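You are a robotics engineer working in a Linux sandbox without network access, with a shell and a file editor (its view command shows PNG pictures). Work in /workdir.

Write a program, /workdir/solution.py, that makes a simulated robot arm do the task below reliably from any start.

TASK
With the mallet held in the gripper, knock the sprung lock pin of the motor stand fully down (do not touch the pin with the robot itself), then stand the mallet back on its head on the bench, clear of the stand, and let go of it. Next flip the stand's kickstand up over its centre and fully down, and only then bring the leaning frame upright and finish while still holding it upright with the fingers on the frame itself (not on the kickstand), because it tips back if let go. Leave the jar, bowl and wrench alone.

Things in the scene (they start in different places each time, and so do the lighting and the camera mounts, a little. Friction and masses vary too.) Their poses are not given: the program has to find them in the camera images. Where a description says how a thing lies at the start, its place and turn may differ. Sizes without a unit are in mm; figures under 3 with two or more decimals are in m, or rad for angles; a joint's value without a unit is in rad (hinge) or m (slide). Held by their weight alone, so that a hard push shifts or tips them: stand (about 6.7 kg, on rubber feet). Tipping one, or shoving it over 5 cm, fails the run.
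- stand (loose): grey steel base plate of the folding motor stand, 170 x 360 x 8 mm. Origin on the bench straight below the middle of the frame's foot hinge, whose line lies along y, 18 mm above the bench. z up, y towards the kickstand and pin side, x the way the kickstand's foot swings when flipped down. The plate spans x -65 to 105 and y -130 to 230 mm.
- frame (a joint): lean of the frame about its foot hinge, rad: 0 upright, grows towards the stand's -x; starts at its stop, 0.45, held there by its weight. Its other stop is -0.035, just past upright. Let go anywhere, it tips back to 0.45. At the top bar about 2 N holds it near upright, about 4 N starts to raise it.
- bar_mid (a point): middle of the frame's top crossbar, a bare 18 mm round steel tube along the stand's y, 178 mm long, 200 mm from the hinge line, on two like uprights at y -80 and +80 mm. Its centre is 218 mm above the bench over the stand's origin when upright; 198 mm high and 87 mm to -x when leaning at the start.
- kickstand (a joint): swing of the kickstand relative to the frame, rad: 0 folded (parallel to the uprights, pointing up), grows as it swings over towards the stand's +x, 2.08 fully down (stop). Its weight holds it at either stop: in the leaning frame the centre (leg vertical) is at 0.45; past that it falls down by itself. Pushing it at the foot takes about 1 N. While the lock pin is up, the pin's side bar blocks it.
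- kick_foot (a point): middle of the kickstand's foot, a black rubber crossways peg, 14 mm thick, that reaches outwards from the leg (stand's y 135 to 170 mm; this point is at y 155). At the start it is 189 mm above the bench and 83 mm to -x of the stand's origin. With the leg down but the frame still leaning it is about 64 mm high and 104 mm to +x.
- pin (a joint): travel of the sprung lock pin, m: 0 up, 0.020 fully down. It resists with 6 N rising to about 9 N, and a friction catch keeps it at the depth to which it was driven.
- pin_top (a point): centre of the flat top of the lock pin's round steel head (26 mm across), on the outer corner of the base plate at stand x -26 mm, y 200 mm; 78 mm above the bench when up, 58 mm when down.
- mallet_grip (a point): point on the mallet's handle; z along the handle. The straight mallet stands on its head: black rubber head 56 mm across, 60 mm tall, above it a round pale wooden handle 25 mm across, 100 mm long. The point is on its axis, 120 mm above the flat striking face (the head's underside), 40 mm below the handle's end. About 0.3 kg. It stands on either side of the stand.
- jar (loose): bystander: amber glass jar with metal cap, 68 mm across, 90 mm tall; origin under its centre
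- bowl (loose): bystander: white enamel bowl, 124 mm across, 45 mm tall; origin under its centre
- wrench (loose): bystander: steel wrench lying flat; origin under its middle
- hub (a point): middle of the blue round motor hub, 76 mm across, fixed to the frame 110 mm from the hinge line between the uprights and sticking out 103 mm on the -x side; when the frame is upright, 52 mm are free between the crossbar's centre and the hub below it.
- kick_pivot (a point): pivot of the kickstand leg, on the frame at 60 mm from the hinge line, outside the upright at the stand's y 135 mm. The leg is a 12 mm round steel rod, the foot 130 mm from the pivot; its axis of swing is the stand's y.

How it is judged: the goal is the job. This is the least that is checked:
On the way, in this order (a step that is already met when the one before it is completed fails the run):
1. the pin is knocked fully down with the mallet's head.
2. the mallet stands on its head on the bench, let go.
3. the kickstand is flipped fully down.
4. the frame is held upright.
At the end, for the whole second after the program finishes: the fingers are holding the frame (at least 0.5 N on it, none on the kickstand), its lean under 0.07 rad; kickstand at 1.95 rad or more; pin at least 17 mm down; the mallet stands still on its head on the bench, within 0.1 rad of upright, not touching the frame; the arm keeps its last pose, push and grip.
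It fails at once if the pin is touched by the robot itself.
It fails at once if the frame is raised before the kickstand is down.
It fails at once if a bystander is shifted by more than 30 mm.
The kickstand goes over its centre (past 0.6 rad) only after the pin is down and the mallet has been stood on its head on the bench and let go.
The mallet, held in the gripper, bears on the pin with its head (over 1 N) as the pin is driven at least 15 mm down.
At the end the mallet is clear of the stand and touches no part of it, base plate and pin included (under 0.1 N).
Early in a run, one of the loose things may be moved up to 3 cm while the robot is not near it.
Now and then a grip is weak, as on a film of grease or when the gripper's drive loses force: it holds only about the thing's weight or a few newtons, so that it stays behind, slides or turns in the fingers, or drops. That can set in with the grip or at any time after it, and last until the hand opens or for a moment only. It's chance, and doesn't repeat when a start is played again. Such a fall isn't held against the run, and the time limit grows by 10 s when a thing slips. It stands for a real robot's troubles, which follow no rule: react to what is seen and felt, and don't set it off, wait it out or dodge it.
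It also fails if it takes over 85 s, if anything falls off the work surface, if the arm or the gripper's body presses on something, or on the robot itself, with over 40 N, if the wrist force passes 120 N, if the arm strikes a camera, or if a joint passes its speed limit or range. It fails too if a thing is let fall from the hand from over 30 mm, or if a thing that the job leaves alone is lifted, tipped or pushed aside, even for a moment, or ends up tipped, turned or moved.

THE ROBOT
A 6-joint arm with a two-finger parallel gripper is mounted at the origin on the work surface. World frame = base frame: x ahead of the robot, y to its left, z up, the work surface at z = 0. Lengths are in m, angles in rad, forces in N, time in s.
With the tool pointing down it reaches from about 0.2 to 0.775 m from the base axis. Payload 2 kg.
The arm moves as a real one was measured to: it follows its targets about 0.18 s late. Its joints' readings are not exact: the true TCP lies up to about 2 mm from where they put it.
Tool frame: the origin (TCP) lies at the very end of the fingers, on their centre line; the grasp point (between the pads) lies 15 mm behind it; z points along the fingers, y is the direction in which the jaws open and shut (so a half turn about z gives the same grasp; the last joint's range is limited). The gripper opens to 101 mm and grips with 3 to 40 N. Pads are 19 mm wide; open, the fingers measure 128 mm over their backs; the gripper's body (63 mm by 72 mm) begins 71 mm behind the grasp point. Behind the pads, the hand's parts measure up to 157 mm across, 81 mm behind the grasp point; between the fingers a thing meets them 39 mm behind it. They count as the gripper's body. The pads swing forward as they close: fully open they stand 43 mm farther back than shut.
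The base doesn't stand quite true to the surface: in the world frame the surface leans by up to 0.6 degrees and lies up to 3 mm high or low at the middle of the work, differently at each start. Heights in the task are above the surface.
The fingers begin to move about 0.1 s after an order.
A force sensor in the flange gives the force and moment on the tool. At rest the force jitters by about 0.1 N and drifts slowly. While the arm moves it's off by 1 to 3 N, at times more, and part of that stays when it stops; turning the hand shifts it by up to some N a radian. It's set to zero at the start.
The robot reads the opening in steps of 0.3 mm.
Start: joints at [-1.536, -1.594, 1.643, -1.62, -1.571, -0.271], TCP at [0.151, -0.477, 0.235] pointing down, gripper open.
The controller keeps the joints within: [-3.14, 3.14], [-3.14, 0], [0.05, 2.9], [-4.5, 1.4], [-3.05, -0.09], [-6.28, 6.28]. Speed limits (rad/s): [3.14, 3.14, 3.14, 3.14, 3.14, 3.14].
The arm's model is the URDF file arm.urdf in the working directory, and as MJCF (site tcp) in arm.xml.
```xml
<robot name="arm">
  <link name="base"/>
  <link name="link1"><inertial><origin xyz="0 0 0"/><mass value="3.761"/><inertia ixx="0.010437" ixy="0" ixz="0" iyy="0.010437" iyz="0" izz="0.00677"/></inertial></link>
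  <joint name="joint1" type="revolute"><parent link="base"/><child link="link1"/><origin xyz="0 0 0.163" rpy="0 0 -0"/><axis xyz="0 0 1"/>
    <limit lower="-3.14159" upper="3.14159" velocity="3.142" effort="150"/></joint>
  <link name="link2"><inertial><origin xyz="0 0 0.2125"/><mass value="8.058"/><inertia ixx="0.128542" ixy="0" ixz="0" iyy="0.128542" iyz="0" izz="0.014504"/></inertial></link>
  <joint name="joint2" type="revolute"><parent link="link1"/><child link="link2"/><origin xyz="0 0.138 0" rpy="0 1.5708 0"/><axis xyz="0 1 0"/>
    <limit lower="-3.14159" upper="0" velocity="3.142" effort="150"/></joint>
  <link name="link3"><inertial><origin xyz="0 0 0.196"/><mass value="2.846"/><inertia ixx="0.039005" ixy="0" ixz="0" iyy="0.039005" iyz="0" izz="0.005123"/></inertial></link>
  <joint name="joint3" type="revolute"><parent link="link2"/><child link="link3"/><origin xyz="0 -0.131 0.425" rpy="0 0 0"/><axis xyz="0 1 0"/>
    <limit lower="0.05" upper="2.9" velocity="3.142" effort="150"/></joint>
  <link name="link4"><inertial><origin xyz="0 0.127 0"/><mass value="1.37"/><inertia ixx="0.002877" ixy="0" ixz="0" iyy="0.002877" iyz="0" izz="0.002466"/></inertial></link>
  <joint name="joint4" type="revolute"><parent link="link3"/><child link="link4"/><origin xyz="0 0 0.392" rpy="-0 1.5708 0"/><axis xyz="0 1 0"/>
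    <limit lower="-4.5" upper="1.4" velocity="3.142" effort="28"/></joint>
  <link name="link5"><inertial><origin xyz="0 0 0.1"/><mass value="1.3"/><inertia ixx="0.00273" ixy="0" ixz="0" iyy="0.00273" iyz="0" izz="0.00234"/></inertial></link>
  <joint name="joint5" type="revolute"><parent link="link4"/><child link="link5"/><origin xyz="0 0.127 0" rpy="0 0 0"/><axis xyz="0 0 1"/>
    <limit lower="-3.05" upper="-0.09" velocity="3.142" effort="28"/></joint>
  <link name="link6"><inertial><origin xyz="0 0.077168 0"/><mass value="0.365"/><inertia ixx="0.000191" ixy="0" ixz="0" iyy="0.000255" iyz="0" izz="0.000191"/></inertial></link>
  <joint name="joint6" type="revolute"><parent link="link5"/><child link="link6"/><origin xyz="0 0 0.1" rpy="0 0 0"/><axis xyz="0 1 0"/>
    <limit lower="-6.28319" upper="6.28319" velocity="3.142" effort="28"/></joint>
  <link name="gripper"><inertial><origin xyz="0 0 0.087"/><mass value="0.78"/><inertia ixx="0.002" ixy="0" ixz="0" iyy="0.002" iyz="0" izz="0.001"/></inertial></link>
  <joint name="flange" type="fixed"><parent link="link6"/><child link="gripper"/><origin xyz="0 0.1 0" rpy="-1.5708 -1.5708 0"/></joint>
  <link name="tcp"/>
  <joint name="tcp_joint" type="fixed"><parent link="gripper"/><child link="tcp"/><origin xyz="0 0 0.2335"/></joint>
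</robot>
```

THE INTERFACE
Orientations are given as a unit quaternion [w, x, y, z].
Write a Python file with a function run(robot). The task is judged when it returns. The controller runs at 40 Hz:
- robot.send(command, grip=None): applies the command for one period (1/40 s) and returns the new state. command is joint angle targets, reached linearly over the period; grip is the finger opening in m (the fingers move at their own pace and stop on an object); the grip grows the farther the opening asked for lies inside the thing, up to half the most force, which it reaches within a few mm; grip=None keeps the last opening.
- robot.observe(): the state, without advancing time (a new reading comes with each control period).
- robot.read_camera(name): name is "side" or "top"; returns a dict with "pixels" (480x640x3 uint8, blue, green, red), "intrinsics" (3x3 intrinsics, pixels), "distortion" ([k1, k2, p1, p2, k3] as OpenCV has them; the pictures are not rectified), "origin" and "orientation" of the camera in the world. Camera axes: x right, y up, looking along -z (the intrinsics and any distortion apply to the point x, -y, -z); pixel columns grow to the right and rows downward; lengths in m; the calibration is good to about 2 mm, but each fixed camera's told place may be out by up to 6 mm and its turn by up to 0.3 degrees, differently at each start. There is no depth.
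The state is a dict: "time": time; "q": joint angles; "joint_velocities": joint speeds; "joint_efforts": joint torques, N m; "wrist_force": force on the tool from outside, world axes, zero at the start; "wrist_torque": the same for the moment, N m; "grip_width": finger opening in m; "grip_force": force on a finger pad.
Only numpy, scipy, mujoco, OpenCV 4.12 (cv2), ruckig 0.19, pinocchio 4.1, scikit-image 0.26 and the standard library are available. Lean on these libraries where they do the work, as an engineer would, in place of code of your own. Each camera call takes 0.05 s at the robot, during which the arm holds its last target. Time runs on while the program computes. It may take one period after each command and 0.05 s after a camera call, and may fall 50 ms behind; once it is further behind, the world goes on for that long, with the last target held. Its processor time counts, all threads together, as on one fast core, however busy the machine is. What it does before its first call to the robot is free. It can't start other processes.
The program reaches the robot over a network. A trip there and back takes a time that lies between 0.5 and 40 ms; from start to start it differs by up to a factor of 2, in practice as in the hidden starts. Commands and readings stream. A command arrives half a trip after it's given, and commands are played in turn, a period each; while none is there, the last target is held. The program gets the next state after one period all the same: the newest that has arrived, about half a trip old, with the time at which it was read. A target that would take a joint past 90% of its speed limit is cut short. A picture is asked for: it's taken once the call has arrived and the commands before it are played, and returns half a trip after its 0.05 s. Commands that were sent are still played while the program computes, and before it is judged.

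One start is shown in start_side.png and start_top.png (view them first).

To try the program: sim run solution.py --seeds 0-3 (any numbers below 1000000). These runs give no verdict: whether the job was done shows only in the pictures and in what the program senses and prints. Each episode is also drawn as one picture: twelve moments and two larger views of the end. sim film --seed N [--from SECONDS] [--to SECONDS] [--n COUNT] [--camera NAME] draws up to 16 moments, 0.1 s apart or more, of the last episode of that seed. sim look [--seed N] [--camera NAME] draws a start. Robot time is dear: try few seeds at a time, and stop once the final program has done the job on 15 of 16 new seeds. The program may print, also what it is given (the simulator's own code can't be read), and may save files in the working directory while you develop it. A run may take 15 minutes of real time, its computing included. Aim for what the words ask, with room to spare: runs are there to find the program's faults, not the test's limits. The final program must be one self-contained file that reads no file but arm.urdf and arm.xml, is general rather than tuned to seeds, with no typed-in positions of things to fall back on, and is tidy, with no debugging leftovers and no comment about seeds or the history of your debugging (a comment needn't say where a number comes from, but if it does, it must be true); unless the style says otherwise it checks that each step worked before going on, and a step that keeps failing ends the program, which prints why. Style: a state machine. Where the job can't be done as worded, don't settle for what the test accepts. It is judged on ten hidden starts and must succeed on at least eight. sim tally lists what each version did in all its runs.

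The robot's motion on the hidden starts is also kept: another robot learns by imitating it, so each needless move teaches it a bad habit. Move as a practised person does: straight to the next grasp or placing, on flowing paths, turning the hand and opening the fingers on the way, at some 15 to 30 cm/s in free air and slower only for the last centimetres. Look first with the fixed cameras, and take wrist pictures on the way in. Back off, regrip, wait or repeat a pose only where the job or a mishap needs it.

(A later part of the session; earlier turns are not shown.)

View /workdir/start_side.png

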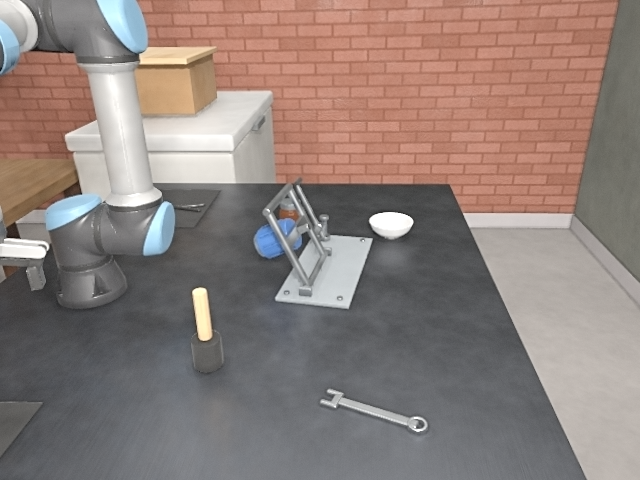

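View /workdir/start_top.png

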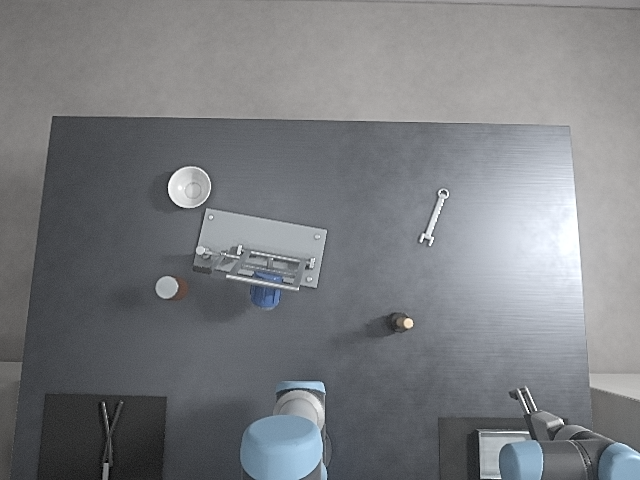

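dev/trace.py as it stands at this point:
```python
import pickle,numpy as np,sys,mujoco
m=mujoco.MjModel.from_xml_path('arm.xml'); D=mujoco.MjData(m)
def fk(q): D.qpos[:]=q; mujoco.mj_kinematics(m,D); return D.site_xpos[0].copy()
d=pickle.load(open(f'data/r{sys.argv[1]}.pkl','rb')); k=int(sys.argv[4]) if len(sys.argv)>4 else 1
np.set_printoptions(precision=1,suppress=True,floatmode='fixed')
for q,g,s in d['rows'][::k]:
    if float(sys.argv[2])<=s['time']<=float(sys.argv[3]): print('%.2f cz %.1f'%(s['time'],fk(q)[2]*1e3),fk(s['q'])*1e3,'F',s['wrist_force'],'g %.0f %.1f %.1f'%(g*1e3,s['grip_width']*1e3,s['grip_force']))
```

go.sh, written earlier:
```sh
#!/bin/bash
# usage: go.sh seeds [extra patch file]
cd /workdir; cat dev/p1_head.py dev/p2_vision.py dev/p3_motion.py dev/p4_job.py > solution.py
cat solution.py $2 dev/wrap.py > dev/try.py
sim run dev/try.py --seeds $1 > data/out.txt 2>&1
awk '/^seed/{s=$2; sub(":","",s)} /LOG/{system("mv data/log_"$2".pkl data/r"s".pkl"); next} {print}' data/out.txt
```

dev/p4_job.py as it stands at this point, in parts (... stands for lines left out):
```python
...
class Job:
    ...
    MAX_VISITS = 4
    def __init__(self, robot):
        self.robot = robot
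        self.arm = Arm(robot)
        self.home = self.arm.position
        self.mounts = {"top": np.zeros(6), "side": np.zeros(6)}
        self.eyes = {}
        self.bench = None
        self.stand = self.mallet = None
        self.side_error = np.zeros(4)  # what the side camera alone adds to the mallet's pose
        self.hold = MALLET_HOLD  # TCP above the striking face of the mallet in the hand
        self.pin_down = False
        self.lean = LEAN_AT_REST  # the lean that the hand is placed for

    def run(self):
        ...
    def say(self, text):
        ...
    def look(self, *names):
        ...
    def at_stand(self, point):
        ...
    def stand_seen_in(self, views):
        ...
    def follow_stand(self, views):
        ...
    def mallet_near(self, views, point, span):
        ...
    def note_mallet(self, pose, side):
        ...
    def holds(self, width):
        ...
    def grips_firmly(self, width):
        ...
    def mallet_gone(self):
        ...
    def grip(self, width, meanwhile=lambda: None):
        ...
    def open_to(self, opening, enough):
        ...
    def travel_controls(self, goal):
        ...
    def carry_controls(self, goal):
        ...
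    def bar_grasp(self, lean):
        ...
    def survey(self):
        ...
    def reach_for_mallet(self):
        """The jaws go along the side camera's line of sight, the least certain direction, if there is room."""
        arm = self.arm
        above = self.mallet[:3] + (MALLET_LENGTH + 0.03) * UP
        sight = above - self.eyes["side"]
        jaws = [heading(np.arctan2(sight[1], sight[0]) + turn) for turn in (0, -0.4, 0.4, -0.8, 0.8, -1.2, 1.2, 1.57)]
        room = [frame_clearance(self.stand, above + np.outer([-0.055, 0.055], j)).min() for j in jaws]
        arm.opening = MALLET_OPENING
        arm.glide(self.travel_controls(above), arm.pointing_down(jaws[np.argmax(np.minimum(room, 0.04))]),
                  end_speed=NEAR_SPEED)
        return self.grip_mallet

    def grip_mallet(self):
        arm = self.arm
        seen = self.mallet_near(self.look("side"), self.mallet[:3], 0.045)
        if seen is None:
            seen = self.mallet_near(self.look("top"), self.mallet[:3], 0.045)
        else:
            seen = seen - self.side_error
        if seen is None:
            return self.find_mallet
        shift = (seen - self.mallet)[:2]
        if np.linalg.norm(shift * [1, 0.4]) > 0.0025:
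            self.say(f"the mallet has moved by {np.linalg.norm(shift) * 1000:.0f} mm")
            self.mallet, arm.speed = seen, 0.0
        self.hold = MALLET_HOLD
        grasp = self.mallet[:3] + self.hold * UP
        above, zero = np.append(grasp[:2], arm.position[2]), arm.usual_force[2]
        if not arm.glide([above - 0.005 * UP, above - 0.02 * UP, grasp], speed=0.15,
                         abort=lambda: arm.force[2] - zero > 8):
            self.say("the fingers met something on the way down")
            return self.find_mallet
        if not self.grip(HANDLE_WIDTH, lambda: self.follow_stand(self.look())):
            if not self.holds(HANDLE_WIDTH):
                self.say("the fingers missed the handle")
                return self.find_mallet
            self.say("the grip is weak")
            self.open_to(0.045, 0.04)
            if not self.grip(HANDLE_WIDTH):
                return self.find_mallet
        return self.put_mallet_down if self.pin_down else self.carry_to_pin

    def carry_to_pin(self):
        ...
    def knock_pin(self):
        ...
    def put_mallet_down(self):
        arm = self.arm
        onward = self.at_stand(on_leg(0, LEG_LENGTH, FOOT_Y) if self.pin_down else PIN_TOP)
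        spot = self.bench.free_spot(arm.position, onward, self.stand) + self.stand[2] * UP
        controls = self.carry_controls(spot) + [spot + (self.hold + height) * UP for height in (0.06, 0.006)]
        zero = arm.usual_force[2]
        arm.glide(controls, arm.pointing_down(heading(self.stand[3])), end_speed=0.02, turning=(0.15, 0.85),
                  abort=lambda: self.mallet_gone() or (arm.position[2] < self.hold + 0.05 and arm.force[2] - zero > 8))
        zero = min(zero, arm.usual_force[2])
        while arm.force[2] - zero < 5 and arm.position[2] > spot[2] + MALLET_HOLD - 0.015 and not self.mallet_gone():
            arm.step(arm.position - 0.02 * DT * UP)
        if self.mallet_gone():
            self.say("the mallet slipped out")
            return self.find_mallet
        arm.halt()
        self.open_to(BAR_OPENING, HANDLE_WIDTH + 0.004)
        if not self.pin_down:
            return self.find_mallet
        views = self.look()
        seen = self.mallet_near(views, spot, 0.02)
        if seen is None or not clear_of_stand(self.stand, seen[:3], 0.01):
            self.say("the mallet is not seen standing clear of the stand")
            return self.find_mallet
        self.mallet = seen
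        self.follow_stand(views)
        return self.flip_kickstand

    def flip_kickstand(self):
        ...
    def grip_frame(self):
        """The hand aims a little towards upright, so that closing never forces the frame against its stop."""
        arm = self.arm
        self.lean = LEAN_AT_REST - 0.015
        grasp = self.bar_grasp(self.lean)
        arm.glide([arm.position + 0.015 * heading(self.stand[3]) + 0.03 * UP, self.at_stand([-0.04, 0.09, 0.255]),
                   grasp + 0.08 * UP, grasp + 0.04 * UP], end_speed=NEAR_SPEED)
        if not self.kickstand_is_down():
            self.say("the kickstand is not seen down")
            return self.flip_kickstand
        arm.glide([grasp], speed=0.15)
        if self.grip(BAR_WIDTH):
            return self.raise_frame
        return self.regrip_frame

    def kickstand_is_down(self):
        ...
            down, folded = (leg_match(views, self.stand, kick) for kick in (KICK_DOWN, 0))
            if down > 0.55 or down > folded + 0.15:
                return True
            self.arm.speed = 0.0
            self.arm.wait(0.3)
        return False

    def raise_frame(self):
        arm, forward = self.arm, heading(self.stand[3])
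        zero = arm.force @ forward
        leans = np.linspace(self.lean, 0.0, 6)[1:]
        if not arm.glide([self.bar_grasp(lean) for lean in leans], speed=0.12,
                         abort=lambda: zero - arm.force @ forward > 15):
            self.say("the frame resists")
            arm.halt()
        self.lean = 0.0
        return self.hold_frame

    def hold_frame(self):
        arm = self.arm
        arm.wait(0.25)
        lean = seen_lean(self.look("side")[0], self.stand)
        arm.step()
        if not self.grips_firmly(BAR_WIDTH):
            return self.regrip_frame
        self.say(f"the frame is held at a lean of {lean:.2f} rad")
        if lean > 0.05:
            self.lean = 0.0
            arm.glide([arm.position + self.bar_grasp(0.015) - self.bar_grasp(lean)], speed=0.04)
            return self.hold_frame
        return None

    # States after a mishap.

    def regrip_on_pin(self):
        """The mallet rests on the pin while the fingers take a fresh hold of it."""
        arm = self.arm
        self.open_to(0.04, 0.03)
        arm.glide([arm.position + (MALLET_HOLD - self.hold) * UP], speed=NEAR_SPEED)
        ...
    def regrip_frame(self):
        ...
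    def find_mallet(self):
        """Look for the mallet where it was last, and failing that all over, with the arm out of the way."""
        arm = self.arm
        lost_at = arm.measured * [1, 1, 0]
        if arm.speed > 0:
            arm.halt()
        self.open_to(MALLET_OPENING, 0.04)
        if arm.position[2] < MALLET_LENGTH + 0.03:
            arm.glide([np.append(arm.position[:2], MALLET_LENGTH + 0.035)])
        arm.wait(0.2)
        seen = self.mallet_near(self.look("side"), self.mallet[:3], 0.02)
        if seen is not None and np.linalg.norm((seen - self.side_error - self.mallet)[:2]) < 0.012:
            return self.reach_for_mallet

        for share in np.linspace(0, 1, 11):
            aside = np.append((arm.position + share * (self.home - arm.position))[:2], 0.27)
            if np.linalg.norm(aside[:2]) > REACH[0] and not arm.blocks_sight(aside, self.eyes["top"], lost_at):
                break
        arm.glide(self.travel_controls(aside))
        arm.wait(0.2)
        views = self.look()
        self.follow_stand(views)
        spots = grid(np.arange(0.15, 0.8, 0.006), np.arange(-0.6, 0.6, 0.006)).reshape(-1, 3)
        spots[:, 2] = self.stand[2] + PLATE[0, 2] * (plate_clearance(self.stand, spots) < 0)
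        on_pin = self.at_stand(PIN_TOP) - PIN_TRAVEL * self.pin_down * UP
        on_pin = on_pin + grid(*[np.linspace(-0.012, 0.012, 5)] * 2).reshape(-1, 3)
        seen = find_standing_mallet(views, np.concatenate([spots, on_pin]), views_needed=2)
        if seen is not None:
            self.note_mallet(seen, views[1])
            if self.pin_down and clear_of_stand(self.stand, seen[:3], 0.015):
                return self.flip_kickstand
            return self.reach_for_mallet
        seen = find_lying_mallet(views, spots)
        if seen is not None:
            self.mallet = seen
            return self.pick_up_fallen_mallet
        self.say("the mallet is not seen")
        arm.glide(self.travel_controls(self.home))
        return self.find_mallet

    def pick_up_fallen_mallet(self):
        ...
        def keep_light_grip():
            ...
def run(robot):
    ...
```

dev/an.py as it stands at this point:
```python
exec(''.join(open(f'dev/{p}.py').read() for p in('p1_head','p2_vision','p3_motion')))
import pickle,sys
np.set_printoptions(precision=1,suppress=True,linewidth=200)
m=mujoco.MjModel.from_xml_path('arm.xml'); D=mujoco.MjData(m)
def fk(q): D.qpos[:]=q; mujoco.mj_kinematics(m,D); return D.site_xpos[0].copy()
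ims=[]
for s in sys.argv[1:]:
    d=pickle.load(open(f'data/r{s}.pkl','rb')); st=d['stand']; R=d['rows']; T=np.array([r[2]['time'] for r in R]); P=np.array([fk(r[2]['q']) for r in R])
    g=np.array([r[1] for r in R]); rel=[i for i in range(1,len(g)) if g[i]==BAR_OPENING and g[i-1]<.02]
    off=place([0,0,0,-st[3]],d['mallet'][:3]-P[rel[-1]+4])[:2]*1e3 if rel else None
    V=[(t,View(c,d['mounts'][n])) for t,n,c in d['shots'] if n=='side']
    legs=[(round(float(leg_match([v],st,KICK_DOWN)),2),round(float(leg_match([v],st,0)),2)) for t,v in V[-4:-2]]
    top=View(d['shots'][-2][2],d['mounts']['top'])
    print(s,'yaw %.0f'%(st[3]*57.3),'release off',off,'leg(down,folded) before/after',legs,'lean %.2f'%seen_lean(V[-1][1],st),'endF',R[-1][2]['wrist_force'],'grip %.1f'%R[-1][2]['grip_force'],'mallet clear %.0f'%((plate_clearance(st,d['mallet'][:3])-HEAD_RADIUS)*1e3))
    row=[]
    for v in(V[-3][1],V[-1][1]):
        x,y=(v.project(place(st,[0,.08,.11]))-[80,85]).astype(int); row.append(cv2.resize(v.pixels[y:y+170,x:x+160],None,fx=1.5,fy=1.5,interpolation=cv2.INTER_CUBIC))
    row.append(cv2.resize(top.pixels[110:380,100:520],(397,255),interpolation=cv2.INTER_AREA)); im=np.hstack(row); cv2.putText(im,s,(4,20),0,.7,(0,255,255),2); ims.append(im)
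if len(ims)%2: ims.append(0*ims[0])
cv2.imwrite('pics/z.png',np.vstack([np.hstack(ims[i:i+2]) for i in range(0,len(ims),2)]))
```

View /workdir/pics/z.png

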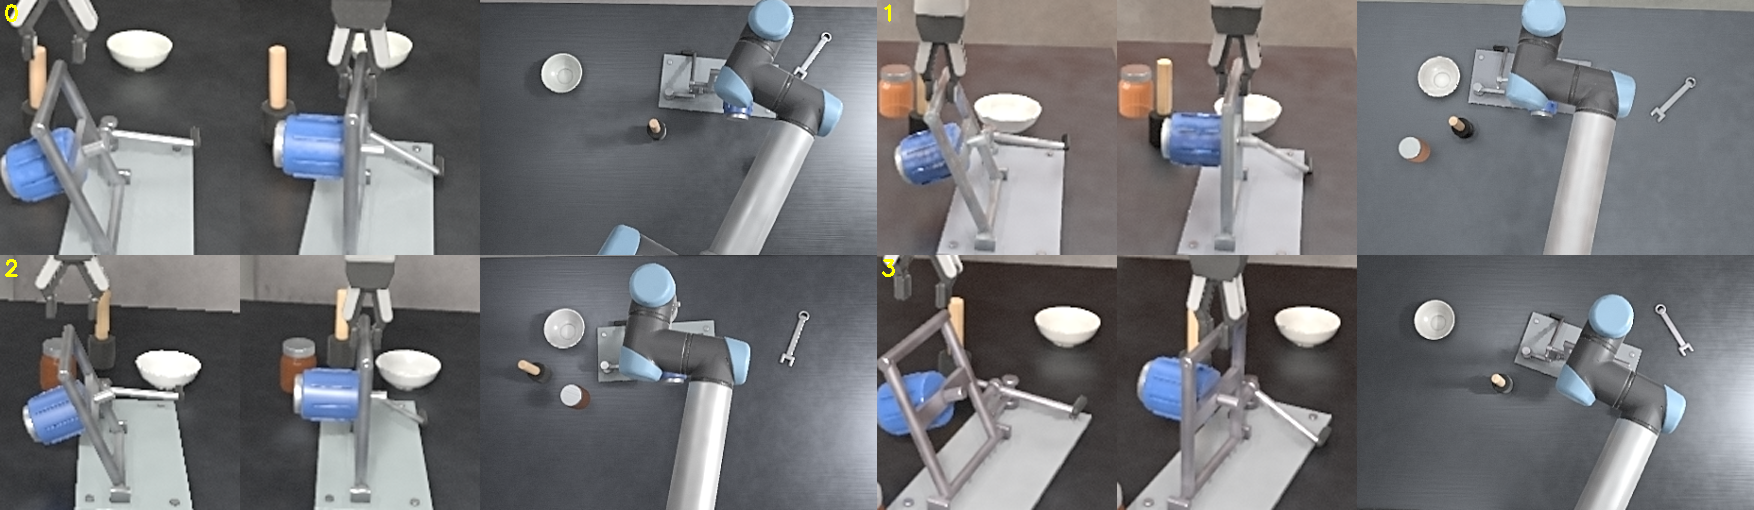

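```bash
cd /workdir; python dev/trace.py 1 13.7 15.4 2; echo; python dev/trace.py 0 18.3 20.5 3; echo; python dev/trace.py 0 5.2 6.3 2; echo; python dev/trace.py 2 3.1 4.1 2
```

```text
13.73 cz 200.6 [581.2   6.3 219.5] F [-5.1 11.7  0.5] g 48 47.9 0.0
13.78 cz 194.0 [581.1   6.1 215.0] F [-5.2 10.8  0.4] g 48 47.9 0.0
13.83 cz 188.4 [581.1   6.0 209.6] F [-4.5 11.1 -0.3] g 48 47.9 0.0
13.88 cz 184.7 [581.0   6.0 203.7] F [-4.7 10.6  0.3] g 48 47.9 0.0
13.93 cz 183.0 [581.0   5.9 198.0] F [-5.2 11.5 -0.2] g 48 47.9 0.0
13.98 cz 182.6 [580.9   5.9 192.9] F [-5.0 11.6  0.5] g 48 47.9 0.0
14.03 cz 182.6 [580.8   5.9 189.1] F [-5.1 11.2 -0.3] g 8 47.9 0.0
14.08 cz 182.6 [580.7   5.9 186.5] F [-4.7 11.4  0.2] g 8 47.9 0.0
14.13 cz 182.6 [580.8   5.9 184.9] F [-5.1 11.4 -0.1] g 8 46.8 0.0
14.18 cz 182.6 [580.8   5.9 183.9] F [-4.2 11.2  0.5] g 8 40.8 0.0
14.23 cz 182.6 [580.8   5.9 183.3] F [-4.7 11.5  0.4] g 8 34.4 0.0
14.28 cz 182.6 [580.8   5.9 183.0] F [-5.1 11.6  0.3] g 8 28.1 0.0
14.33 cz 182.6 [580.8   5.9 182.8] F [-5.1 11.2  0.3] g 8 21.8 0.0
14.38 cz 182.6 [581.6   5.8 183.1] F [ 0.3 11.1  1.6] g 8 16.9 18.8
14.43 cz 182.6 [581.6   5.8 183.1] F [ 0.5 11.2  1.9] g 8 16.9 18.8
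14.48 cz 183.0 [581.6   5.8 183.1] F [ 0.2 11.4  2.1] g 8 16.9 18.8
14.53 cz 184.0 [581.7   5.8 183.2] F [-0.9 11.3  2.1] g 8 16.9 18.8
14.58 cz 185.7 [581.8   5.9 183.2] F [-5.4 12.0  1.7] g 8 16.9 18.8
14.63 cz 187.7 [582.4   5.9 183.4] F [-12.3  12.3   3.2] g 8 16.9 19.0
14.68 cz 189.7 [584.3   5.7 184.2] F [-13.1  12.2   4.8] g 8 16.9 19.2
14.73 cz 184.2 [587.5   5.4 185.6] F [-14.6  12.4   8.0] g 8 16.9 19.5
14.78 cz 184.2 [589.3   5.2 186.5] F [-12.2  12.6   8.6] g 8 16.9 19.5
14.83 cz 184.2 [587.9   5.3 185.9] F [-13.3  12.3   6.6] g 8 16.9 19.3
14.88 cz 184.2 [586.5   5.4 185.3] F [-12.1  11.8   4.6] g 8 16.9 19.1
14.93 cz 184.2 [585.4   5.5 184.8] F [-11.9  11.7   3.2] g 8 16.9 19.0
15.05 cz 184.2 [584.3   5.6 184.3] F [-10.9  11.2   2.5] g 8 16.9 18.9
15.10 cz 184.2 [584.1   5.6 184.3] F [-10.6  10.4   2.7] g 8 16.9 18.9
15.15 cz 184.4 [584.0   5.6 184.2] F [-10.7  10.5   2.5] g 8 16.9 18.9
15.20 cz 184.8 [584.0   5.6 184.2] F [-11.0  10.6   2.9] g 8 16.9 18.9
15.25 cz 185.2 [584.3   5.7 184.3] F [-12.2  11.2   4.4] g 8 16.9 19.1
15.30 cz 185.7 [585.2   5.6 184.6] F [-14.2  12.0   7.3] g 8 16.9 19.5
15.35 cz 186.1 [586.4   5.5 185.1] F [-15.2  11.7  11.6] g 8 16.9 19.9
15.40 cz 186.5 [587.9   5.3 185.7] F [-17.3  12.4  15.5] g 8 16.9 20.3

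18.31 cz 203.6 [ 567.2 -180.9  222.5] F [ -6.9 -17.4   0.8] g 48 47.9 0.0
18.38 cz 194.0 [ 567.1 -181.2  215.3] F [ -6.1 -16.4   1.7] g 48 47.9 0.0
18.46 cz 187.7 [ 567.0 -181.3  206.7] F [ -6.9 -17.0   0.5] g 48 47.9 0.0
18.53 cz 185.7 [ 566.9 -181.3  198.3] F [ -7.2 -16.7   0.8] g 48 47.9 0.0
18.61 cz 185.5 [ 566.8 -181.2  192.0] F [ -7.4 -16.3  -0.9] g 8 47.9 0.0
18.68 cz 185.5 [ 566.7 -181.2  188.5] F [ -7.6 -16.2  -0.2] g 8 47.9 0.0
18.76 cz 185.5 [ 566.8 -181.2  186.9] F [ -7.4 -16.6  -0.2] g 8 40.8 0.0
18.83 cz 185.5 [ 566.8 -181.2  186.1] F [ -7.3 -16.2  -0.1] g 8 31.3 0.0
18.91 cz 185.5 [ 566.8 -181.2  185.8] F [ -6.6 -17.0  -0.1] g 8 21.8 0.0
18.98 cz 185.5 [ 566.3 -181.3  186.0] F [-13.9 -15.8   6.2] g 8 16.9 17.8
19.06 cz 185.9 [ 566.3 -181.3  185.9] F [-14.5 -15.7   7.4] g 8 16.9 18.0
19.13 cz 187.7 [ 566.5 -181.2  186.0] F [-14.9 -15.2   7.5] g 8 16.9 18.0
19.21 cz 190.6 [ 568.0 -181.4  186.7] F [-16.8 -14.1   9.1] g 8 16.9 18.2
19.28 cz 193.6 [ 571.7 -181.7  188.3] F [-19.0 -13.7  10.3] g 8 16.9 18.4
19.36 cz 196.2 [ 577.7 -182.2  190.8] F [-18.7 -14.6  10.6] g 8 16.9 18.5
19.43 cz 198.5 [ 585.0 -182.9  193.3] F [-16.1 -13.8   7.6] g 8 16.9 18.0
19.51 cz 200.3 [ 593.0 -183.6  195.8] F [-14.8 -14.8   7.5] g 8 16.9 18.1
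19.58 cz 201.8 [ 601.3 -184.3  198.0] F [-13.1 -14.0   7.8] g 8 16.9 18.5
19.66 cz 202.8 [ 609.8 -185.0  199.9] F [-13.7 -13.9   5.6] g 8 16.9 18.1
19.73 cz 203.5 [ 618.5 -185.8  201.4] F [-12.6 -14.8   5.4] g 8 16.9 18.2
19.81 cz 204.0 [ 627.2 -186.5  202.6] F [-11.9 -15.6   4.4] g 8 16.9 18.1
19.88 cz 204.1 [ 635.6 -187.2  203.4] F [-11.5 -15.7   3.0] g 8 16.9 18.2
19.96 cz 204.1 [ 642.3 -187.8  203.8] F [-10.2 -15.8   4.5] g 8 16.9 18.1
20.03 cz 204.1 [ 646.6 -188.1  204.2] F [-10.3 -15.6   5.8] g 8 16.9 18.4
20.11 cz 204.1 [ 648.7 -188.3  204.2] F [ -9.6 -16.0   4.2] g 8 16.9 18.1
20.18 cz 204.1 [ 649.7 -188.4  204.3] F [-10.4 -15.8   4.2] g 8 16.9 18.2

5.21 cz 118.4 [516.0 402.8 118.8] F [-10.8  -5.8   0.0] g 15 43.0 0.0
5.26 cz 118.4 [516.0 402.8 118.6] F [-10.7  -5.8   0.3] g 15 36.7 0.0
5.31 cz 118.4 [516.0 402.8 118.6] F [-10.6  -5.7  -0.0] g 15 30.4 0.0
5.36 cz 118.4 [516.0 402.9 118.5] F [-11.4  -4.2   6.5] g 15 24.4 13.8
5.41 cz 118.6 [516.0 403.0 118.7] F [-11.0  -4.3   2.1] g 15 24.1 17.5
5.46 cz 119.6 [516.0 403.0 118.7] F [-11.1  -4.7   2.1] g 15 24.1 17.5
5.51 cz 122.4 [516.0 403.0 118.7] F [-10.8  -4.5   0.3] g 15 24.1 17.6
5.56 cz 127.4 [515.8 402.9 119.0] F [-10.5  -4.5  -1.7] g 15 24.1 17.8
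5.61 cz 134.6 [515.8 402.9 120.2] F [-10.7  -3.9  -1.4] g 15 24.4 9.9
5.66 cz 144.0 [515.7 402.9 122.9] F [-10.2  -4.2  -1.9] g 15 24.4 9.2
5.71 cz 155.5 [515.7 402.9 127.3] F [-9.8 -5.3 -1.8] g 15 24.4 9.0
5.76 cz 168.3 [515.8 402.9 133.5] F [-10.6  -4.6  -2.2] g 15 24.4 8.5
5.81 cz 181.4 [515.9 402.8 141.7] F [-10.2  -4.3  -1.8] g 15 24.4 6.7
5.86 cz 194.1 [516.1 402.8 151.6] F [-10.2  -5.3  -1.7] g 15 24.1 8.1
5.91 cz 205.8 [516.3 402.6 162.8] F [-10.3  -5.5  -0.0] g 15 22.7 0.0
5.96 cz 168.6 [516.5 402.2 174.6] F [-9.8 -5.2  0.1] g 15 15.5 0.0
6.01 cz 168.6 [517.1 401.7 185.4] F [-10.2  -4.9   5.1] g 65 14.9 0.0
6.06 cz 168.6 [517.8 402.0 187.0] F [-10.1  -5.0   2.8] g 65 14.9 0.0
6.11 cz 168.6 [517.2 402.0 181.7] F [-10.4  -4.9  -0.1] g 65 18.9 0.0
6.16 cz 168.6 [516.7 402.0 176.6] F [-10.9  -5.0  -0.4] g 65 25.3 0.0
6.21 cz 168.6 [516.5 402.1 173.3] F [-10.5  -5.9  -0.2] g 65 31.6 0.0
6.26 cz 168.6 [516.4 402.2 171.3] F [-10.8  -5.7  -0.3] g 65 37.9 0.0

3.13 cz 116.6 [ 478.1 -280.3  117.1] F [-0.6  2.3 -0.0] g 15 45.1 0.0
3.18 cz 116.6 [ 478.1 -280.3  116.9] F [-0.4  2.3  0.1] g 15 38.7 0.0
3.23 cz 116.6 [ 478.1 -280.3  116.8] F [-0.6  2.0  0.2] g 15 32.4 0.0
3.28 cz 116.6 [ 478.1 -280.3  116.7] F [-0.4  2.2  0.3] g 15 26.1 0.0
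3.33 cz 116.6 [ 478.2 -280.5  116.9] F [-0.8  2.2  3.3] g 15 24.1 17.2
3.38 cz 117.1 [ 478.2 -280.4  116.9] F [-0.7  2.0  3.4] g 15 24.1 17.3
3.43 cz 118.9 [ 478.2 -280.4  116.9] F [-0.6  2.1  2.4] g 15 24.1 17.3
3.48 cz 122.7 [ 478.1 -280.3  117.0] F [-0.4  2.4 -1.0] g 15 24.1 17.5
3.53 cz 128.7 [ 478.0 -280.2  117.6] F [ 0.1  2.1 -1.6] g 15 24.1 17.4
3.58 cz 136.8 [ 477.9 -280.2  119.5] F [-0.3  2.1 -1.5] g 15 24.1 17.4
3.63 cz 147.1 [ 477.9 -280.2  122.9] F [-0.7  2.2 -2.3] g 15 24.1 17.4
3.68 cz 159.0 [ 477.9 -280.2  128.1] F [-1.0  1.1 -1.8] g 15 24.1 15.5
3.73 cz 171.7 [ 478.0 -280.2  135.2] F [-1.2  1.8 -2.4] g 15 23.8 14.7
3.78 cz 184.3 [ 478.2 -280.3  144.1] F [-1.6  3.3 -1.5] g 15 23.5 14.7
3.83 cz 196.5 [ 478.4 -280.3  154.4] F [-1.5  2.6 -0.8] g 15 22.4 13.4
3.88 cz 159.9 [ 478.9 -280.2  165.7] F [-1.2  3.3  0.2] g 15 15.5 0.0
3.93 cz 159.9 [ 479.7 -280.1  176.3] F [0.0 3.4 5.5] g 65 14.9 0.0
3.98 cz 159.9 [ 480.4 -280.6  177.8] F [-0.0  3.1  2.6] g 65 14.9 0.0
4.03 cz 159.9 [ 479.7 -280.4  172.6] F [ 0.6  2.1 -0.9] g 65 18.9 0.0
4.08 cz 159.9 [ 479.1 -280.1  167.7] F [-0.3  2.0 -0.4] g 65 25.3 0.0
```

```bash
cd /workdir; python - <<'E'
p='dev/p4_job.py'; s=open(p).read()
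a=s.index("    def raise_frame("); b=s.index("    # States after a mishap.")
s=s[:a]+'''    def raise_frame(self):
        """Follow the crossbar's arc, rising a little extra as the bar rolls on the pad that pushes it."""
        arm, forward = self.arm, heading(self.stand[3])
        arc = [self.bar_grasp(lean) - lean * BAR_WIDTH / 2 * UP for lean in np.linspace(self.lean, 0.0, 6)]
        if not arm.glide(arm.position + arc[1:] - arc[0], speed=0.14,
                         abort=lambda: (self.free_force - arm.force) @ forward > 18):
            self.say("the frame resists")
            arm.halt()
        self.lean = 0.0
        return self.hold_frame

    def hold_frame(self):
        arm = self.arm
        arm.wait(0.2)
        lean = seen_lean(self.look("side")[0], self.stand)
        arm.step()
        if not self.grips_firmly(BAR_WIDTH):
            return self.regrip_frame
        self.say(f"the frame is held at a lean of {lean:.2f} rad")
        if lean > 0.045:
            self.lean = lean - 0.015
            return self.raise_frame
        return None

'''+s[b:]
s=s.replace('''        arm.glide([grasp], speed=0.15)
        if self.grip(BAR_WIDTH):''','''        arm.glide([grasp], speed=0.15)
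        self.free_force = arm.usual_force
        if self.grip(BAR_WIDTH):''')
s=s.replace('''that the hand is placed for
''','''that the hand is placed for
        self.free_force = None  # wrist reading just before the fingers close on the frame
''')
s=s.replace('''        if arm.speed > 0:
            arm.halt()
        self.open_to(MALLET_OPENING, 0.04)
        if arm.position[2] < MALLET_LENGTH + 0.03:
            arm.glide([np.append(arm.position[:2], MALLET_LENGTH + 0.035)])
        arm.wait(0.2)
''','''        self.open_to(MALLET_OPENING, 0.04)
        if arm.position[2] < MALLET_LENGTH + 0.02:
            arm.glide([np.append(arm.position[:2], MALLET_LENGTH + 0.03)])
''')
s=s.replace('''            self.say("the fingers met something on the way down")
''','''            self.say("the fingers met something on the way down")
            arm.halt()
''')
open(p,'w').write(s)
E
cat > dev/speed.py <<'E'
import pickle,numpy as np,sys,mujoco,cv2
m=mujoco.MjModel.from_xml_path('arm.xml'); D=mujoco.MjData(m)
def fk(q): D.qpos[:]=q; mujoco.mj_kinematics(m,D); return D.site_xpos[0].copy()
ims=[]
for s in sys.argv[1:]:
    R=pickle.load(open(f'data/r{s}.pkl','rb'))['rows']; T=np.array([r[2]['time'] for r in R]); P=np.array([fk(r[2]['q']) for r in R]); W=np.array([r[2]['grip_width'] for r in R])
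    k=np.r_[True,np.diff(T)>1e-4]; T,P,W=T[k],P[k],W[k]; v=np.linalg.norm(np.gradient(P,T,axis=0),axis=1)
    im=np.full((220,1500,3),255,np.uint8)
    for t in range(25): cv2.line(im,(t*70,0),(t*70,220),(220,220,220))
    for y,c in((v,(0,0,255)),(P[:,2],(255,0,0)),(W*2,(0,160,0))): cv2.polylines(im,[np.c_[T*70,215-y*600].astype(np.int32)],False,c,1,cv2.LINE_AA)
    cv2.putText(im,s,(4,20),0,.7,(0,0,0),2); ims.append(im)
cv2.imwrite('pics/v.png',np.vstack(ims))
E
dev/go.sh 4-9 | grep -vE "drawn|printed|survey|raise_frame|hold_frame"; python dev/an.py 4 5 6 7 8 9; python dev/speed.py 4 5 7
```

View /workdir/pics/z.png

View /workdir/pics/v.png

```text
seed 4: ran (17.99 s, 0.09 s of it while the program computed)
  peaks (forces smoothed over 0.04 s; joint_speed as a share of its limit): {'wrist_N': 20.3, 'joint_speed': 0.68}
      0.0 s  reach_for_mallet
      4.2 s  grip_mallet
      4.2 s  the mallet has moved by 18 mm
      5.5 s  carry_to_pin
      7.7 s  knock_pin
      8.8 s  the pin is at its stop after 18 mm under load
      8.8 s  put_mallet_down
     11.0 s  flip_kickstand
     13.3 s  grip_frame
     16.6 s  the frame is held at a lean of 0.01 rad
    done
seed 5: ran (17.86 s, 0.09 s of it while the program computed)
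  peaks (forces smoothed over 0.04 s; joint_speed as a share of its limit): {'wrist_N': 19.13, 'joint_speed': 0.69}
      0.0 s  reach_for_mallet
      4.0 s  grip_mallet
      4.0 s  the mallet has moved by 24 mm
      5.4 s  carry_to_pin
      7.5 s  knock_pin
      8.6 s  the pin is at its stop after 19 mm under load
      8.6 s  put_mallet_down
     10.9 s  flip_kickstand
     13.1 s  grip_frame
     16.4 s  the frame is held at a lean of 0.01 rad
    done
seed 6: ran (17.29 s, 0.09 s of it while the program computed)
  peaks (forces smoothed over 0.04 s; joint_speed as a share of its limit): {'wrist_N': 19.51, 'joint_speed': 0.6}
      0.0 s  reach_for_mallet
      4.0 s  grip_mallet
      4.0 s  the mallet has moved by 19 mm
      5.4 s  carry_to_pin
      6.9 s  knock_pin
      8.1 s  the pin is at its stop after 18 mm under load
      8.1 s  put_mallet_down
     10.3 s  flip_kickstand
     12.6 s  grip_frame
     15.9 s  the frame is held at a lean of 0.02 rad
    done
seed 7: ran (16.79 s, 0.1 s of it while the program computed)
  peaks (forces smoothed over 0.04 s; joint_speed as a share of its limit): {'wrist_N': 19.74, 'joint_speed': 0.53}
      0.0 s  reach_for_mallet
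      2.1 s  grip_mallet
      2.9 s  the stand has moved by 24 mm
      3.3 s  carry_to_pin
      6.2 s  knock_pin
      7.3 s  the pin is at its stop after 18 mm under load
      7.3 s  put_mallet_down
      9.9 s  flip_kickstand
     12.1 s  grip_frame
     15.4 s  the frame is held at a lean of 0.03 rad
    done
seed 8: ran (16.72 s, 0.07 s of it while the program computed)
  peaks (forces smoothed over 0.04 s; joint_speed as a share of its limit): {'wrist_N': 20.45, 'joint_speed': 0.61}
      0.0 s  reach_for_mallet
      3.5 s  grip_mallet
      3.5 s  the mallet has moved by 18 mm
      4.9 s  carry_to_pin
      6.2 s  knock_pin
      7.5 s  the pin is at its stop after 20 mm under load
      7.5 s  put_mallet_down
      9.7 s  flip_kickstand
     12.0 s  grip_frame
     15.3 s  the frame is held at a lean of 0.00 rad
    done
seed 9: ran (17.1 s, 0.1 s of it while the program computed)
  peaks (forces smoothed over 0.04 s; joint_speed as a share of its limit): {'wrist_N': 19.22, 'joint_speed': 0.7}
      0.0 s  reach_for_mallet
      3.3 s  grip_mallet
      3.3 s  the mallet has moved by 27 mm
      4.8 s  carry_to_pin
      6.6 s  knock_pin
      7.8 s  the pin is at its stop after 18 mm under load
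      7.8 s  put_mallet_down
     10.0 s  flip_kickstand
     12.4 s  grip_frame
     15.7 s  the frame is held at a lean of 0.02 rad
    done
6 run
4 yaw -5 release off [0.1 1.2] leg(down,folded) before/after [(0.24, 0.96), (1.0, 0.09)] lean 0.00 endF [-3.1  3.4  2.5] grip 17.1 mallet clear 52
5 yaw -21 release off [ 1. -7.] leg(down,folded) before/after [(0.31, 0.7), (0.6, 0.07)] lean 0.01 endF [ 0.1 -0.2  2. ] grip 17.1 mallet clear 48
6 yaw -2 release off [-0.3  4.5] leg(down,folded) before/after [(0.18, 0.91), (1.0, 0.28)] lean 0.02 endF [-9.3 -9.2  3.7] grip 17.3 mallet clear 54
7 yaw -20 release off [-1.5 -4.1] leg(down,folded) before/after [(0.21, 1.0), (0.81, 0.05)] lean 0.03 endF [-2.8 -2.1  2.5] grip 17.1 mallet clear 80
8 yaw 1 release off [ 1.  -2.4] leg(down,folded) before/after [(0.13, 0.75), (1.0, 0.24)] lean 0.00 endF [ 6.2 11.2  3.1] grip 17.1 mallet clear 47
9 yaw 2 release off [-3.7 -5.6] leg(down,folded) before/after [(0.18, 0.4), (1.0, 0.21)] lean 0.00 endF [-3.7 -1.   3.3] grip 17.8 mallet clear 48
```

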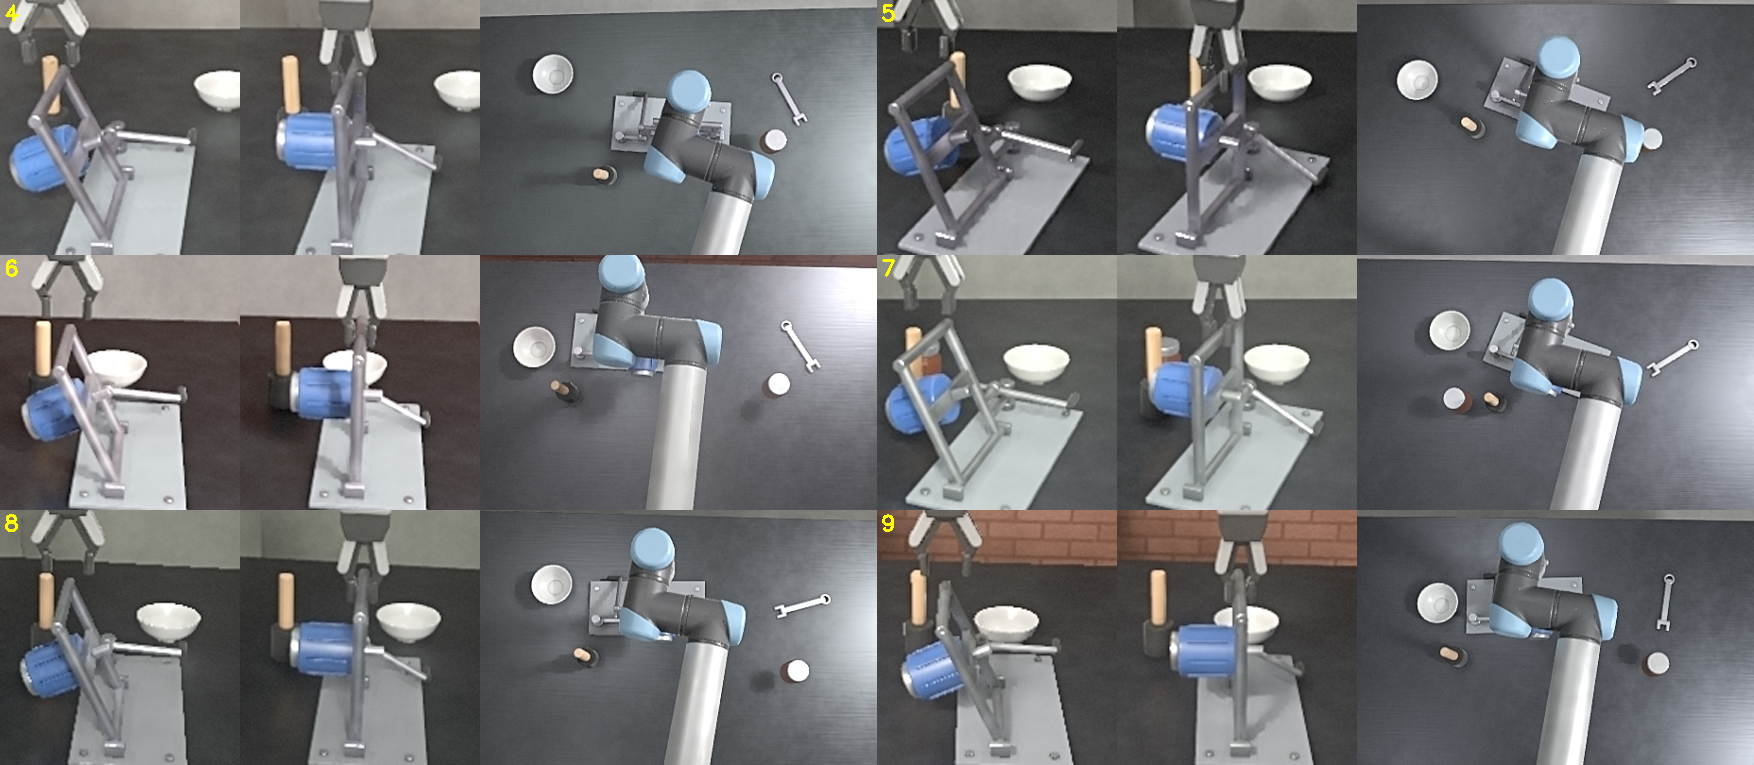

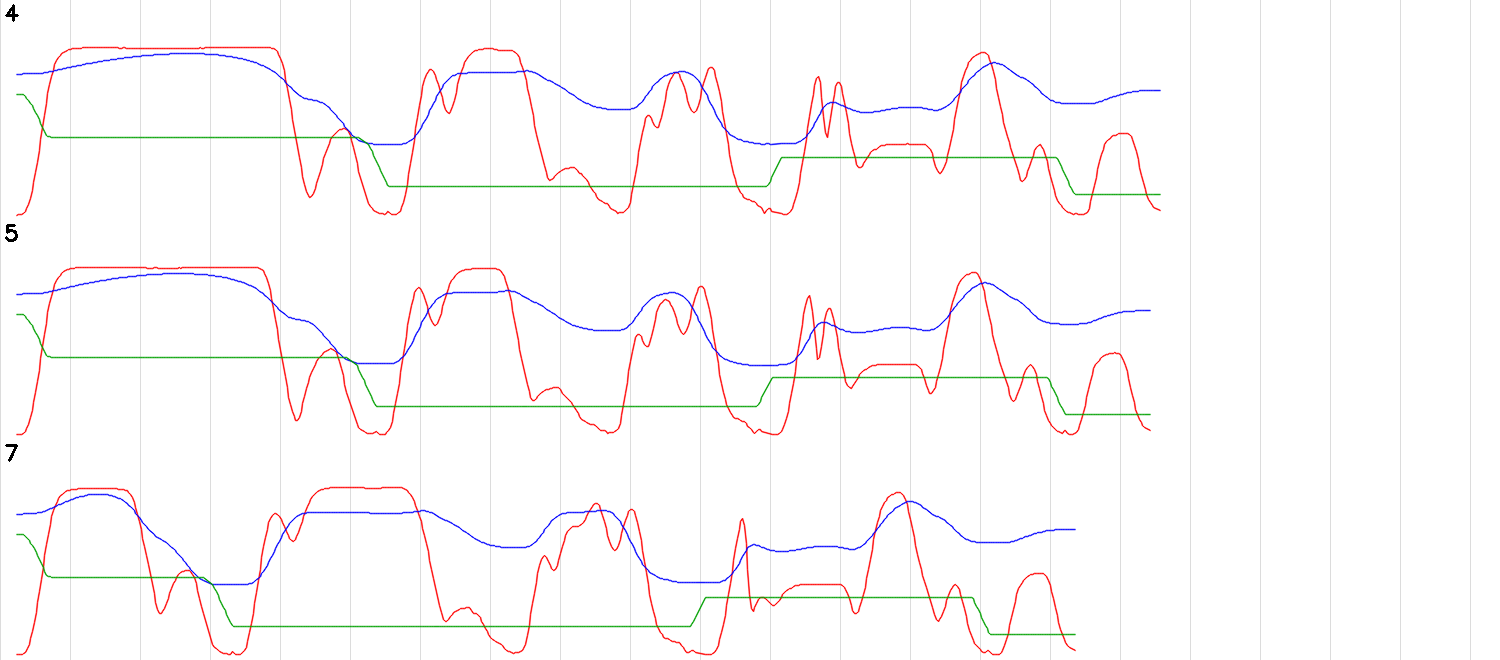

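```bash
cd /workdir; python - <<'E'
p='dev/p4_job.py'; s=open(p).read()
s=s.replace("self.mallet, arm.speed = seen, 0.0","self.mallet = seen")
s=s.replace("above = self.mallet[:3] + (MALLET_LENGTH + 0.03) * UP","above = self.mallet[:3] + (MALLET_LENGTH + 0.04) * UP")
s=s.replace("[above - 0.005 * UP, above - 0.02 * UP, grasp], speed=0.15","[arm.position - 0.008 * UP, above - 0.018 * UP, above - 0.035 * UP, grasp], speed=0.15")
s=s.replace("np.linspace(self.lean, 0.0, 6)","np.linspace(self.lean, -0.005, 6)")
open(p,'w').write(s)
E
cat > dev/mkinj.sh <<'E'
#!/bin/bash
# state, first tick (or python condition), ticks, opening
cat > /workdir/dev/inj.py <<F

_say=Job.say; _st={'n':None,'k':0,'left':$3,'on':False}
def _s(self,t):
    if hasattr(self,t): _st['n']=t; _st['k']=0; _st['job']=self
    _say(self,t)
Job.say=_s
_step=Arm.step
def _p(self,*a):
    _st['k']+=1; k=_st['k']; job=_st['job']; keep=self.opening
    loc=place([0,0,0,-job.stand[3]],self.position-job.stand[:3])
    if _st['left']>0 and (_st['on'] or (_st['n']=='$1' and ($2))):
        if not _st['on']: print('INJECT',self.state['time'],loc.round(3))
        _st['on']=True; _st['left']-=1; self.opening=$4
    _step(self,*a); self.opening=keep
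Arm.step=_p
F
E
chmod +x dev/mkinj.sh; dev/mkinj.sh carry_to_pin "k>=45" 5 0.035; dev/go.sh 10-13 dev/inj.py | grep -vE "printed|survey|raise_frame|hold_frame"
```

```text
seed 10: ran (33.86 s, 0.08 s of it while the program computed)
  peaks (forces smoothed over 0.04 s; joint_speed as a share of its limit): {'wrist_N': 19.01, 'joint_speed': 0.68}
      0.0 s  reach_for_mallet
      3.8 s  grip_mallet
      4.6 s  the stand has moved by 17 mm
      5.0 s  carry_to_pin
    INJECT 6.125 [-0.346  0.329  0.237]
      6.5 s  the mallet slipped out
      6.5 s  find_mallet
      8.7 s  pick_up_fallen_mallet
     13.9 s  put_mallet_down
     16.0 s  find_mallet
     18.8 s  reach_for_mallet
     20.5 s  grip_mallet
     21.8 s  carry_to_pin
     23.5 s  knock_pin
     24.6 s  the pin is at its stop after 17 mm under load
     24.6 s  put_mallet_down
     26.9 s  flip_kickstand
     29.1 s  grip_frame
     32.4 s  the frame is held at a lean of 0.01 rad
    done
seed 11: ran (27.01 s, 0.09 s of it while the program computed)
  peaks (forces smoothed over 0.04 s; joint_speed as a share of its limit): {'wrist_N': 20.99, 'joint_speed': 0.59}
      0.0 s  reach_for_mallet
      3.9 s  grip_mallet
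      3.9 s  the mallet has moved by 20 mm
      5.2 s  carry_to_pin
    INJECT 6.2917 [-0.167  0.264  0.238]
      6.7 s  the mallet slipped out
      6.7 s  find_mallet
      9.0 s  reach_for_mallet
     10.9 s  grip_mallet
     12.1 s  carry_to_pin
     12.7 s  the mallet slipped out
     12.7 s  find_mallet
     13.0 s  reach_for_mallet
     13.9 s  grip_mallet
     15.1 s  carry_to_pin
     16.6 s  knock_pin
     17.7 s  the pin is at its stop after 19 mm under load
     17.7 s  put_mallet_down
     20.0 s  flip_kickstand
     22.3 s  grip_frame
     25.6 s  the frame is held at a lean of 0.00 rad
    done
seed 12: ran (23.12 s, 0.09 s of it while the program computed)
  peaks (forces smoothed over 0.04 s; joint_speed as a share of its limit): {'wrist_N': 21.78, 'joint_speed': 0.57}
      0.0 s  reach_for_mallet
      2.3 s  grip_mallet
      2.3 s  the mallet has moved by 22 mm
      3.6 s  carry_to_pin
    INJECT 4.725 [-0.04  -0.296  0.236]
      5.1 s  the mallet slipped out
      5.1 s  find_mallet
      7.1 s  reach_for_mallet
      8.4 s  grip_mallet
      9.7 s  carry_to_pin
     12.6 s  knock_pin
     13.8 s  the pin is at its stop after 18 mm under load
     13.8 s  put_mallet_down
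     16.2 s  flip_kickstand
     18.4 s  grip_frame
     21.7 s  the frame is held at a lean of 0.02 rad
    done
seed 13: ran (34.69 s, 0.1 s of it while the program computed)
  peaks (forces smoothed over 0.04 s; joint_speed as a share of its limit): {'wrist_N': 27.73, 'joint_speed': 0.58}
      0.0 s  reach_for_mallet
      4.2 s  grip_mallet
      5.1 s  the stand has moved by 25 mm
      5.5 s  carry_to_pin
    INJECT 6.6167 [0.014 0.362 0.236]
      7.0 s  the mallet slipped out
      7.0 s  find_mallet
      9.3 s  pick_up_fallen_mallet
     14.9 s  put_mallet_down
     16.9 s  find_mallet
     19.8 s  reach_for_mallet
     21.7 s  grip_mallet
     23.0 s  carry_to_pin
     24.4 s  knock_pin
     25.4 s  the pin is at its stop after 16 mm under load
     25.4 s  put_mallet_down
     27.6 s  flip_kickstand
     30.0 s  grip_frame
     33.3 s  the frame is held at a lean of 0.01 rad
    done
seed 10 drawn, picture: /workdir/pics/film_40_10.png
seed 11 drawn, picture: /workdir/pics/film_40_11.png
seed 12 drawn, picture: /workdir/pics/film_40_12.png
seed 13 drawn, picture: /workdir/pics/film_40_13.png
4 run
```

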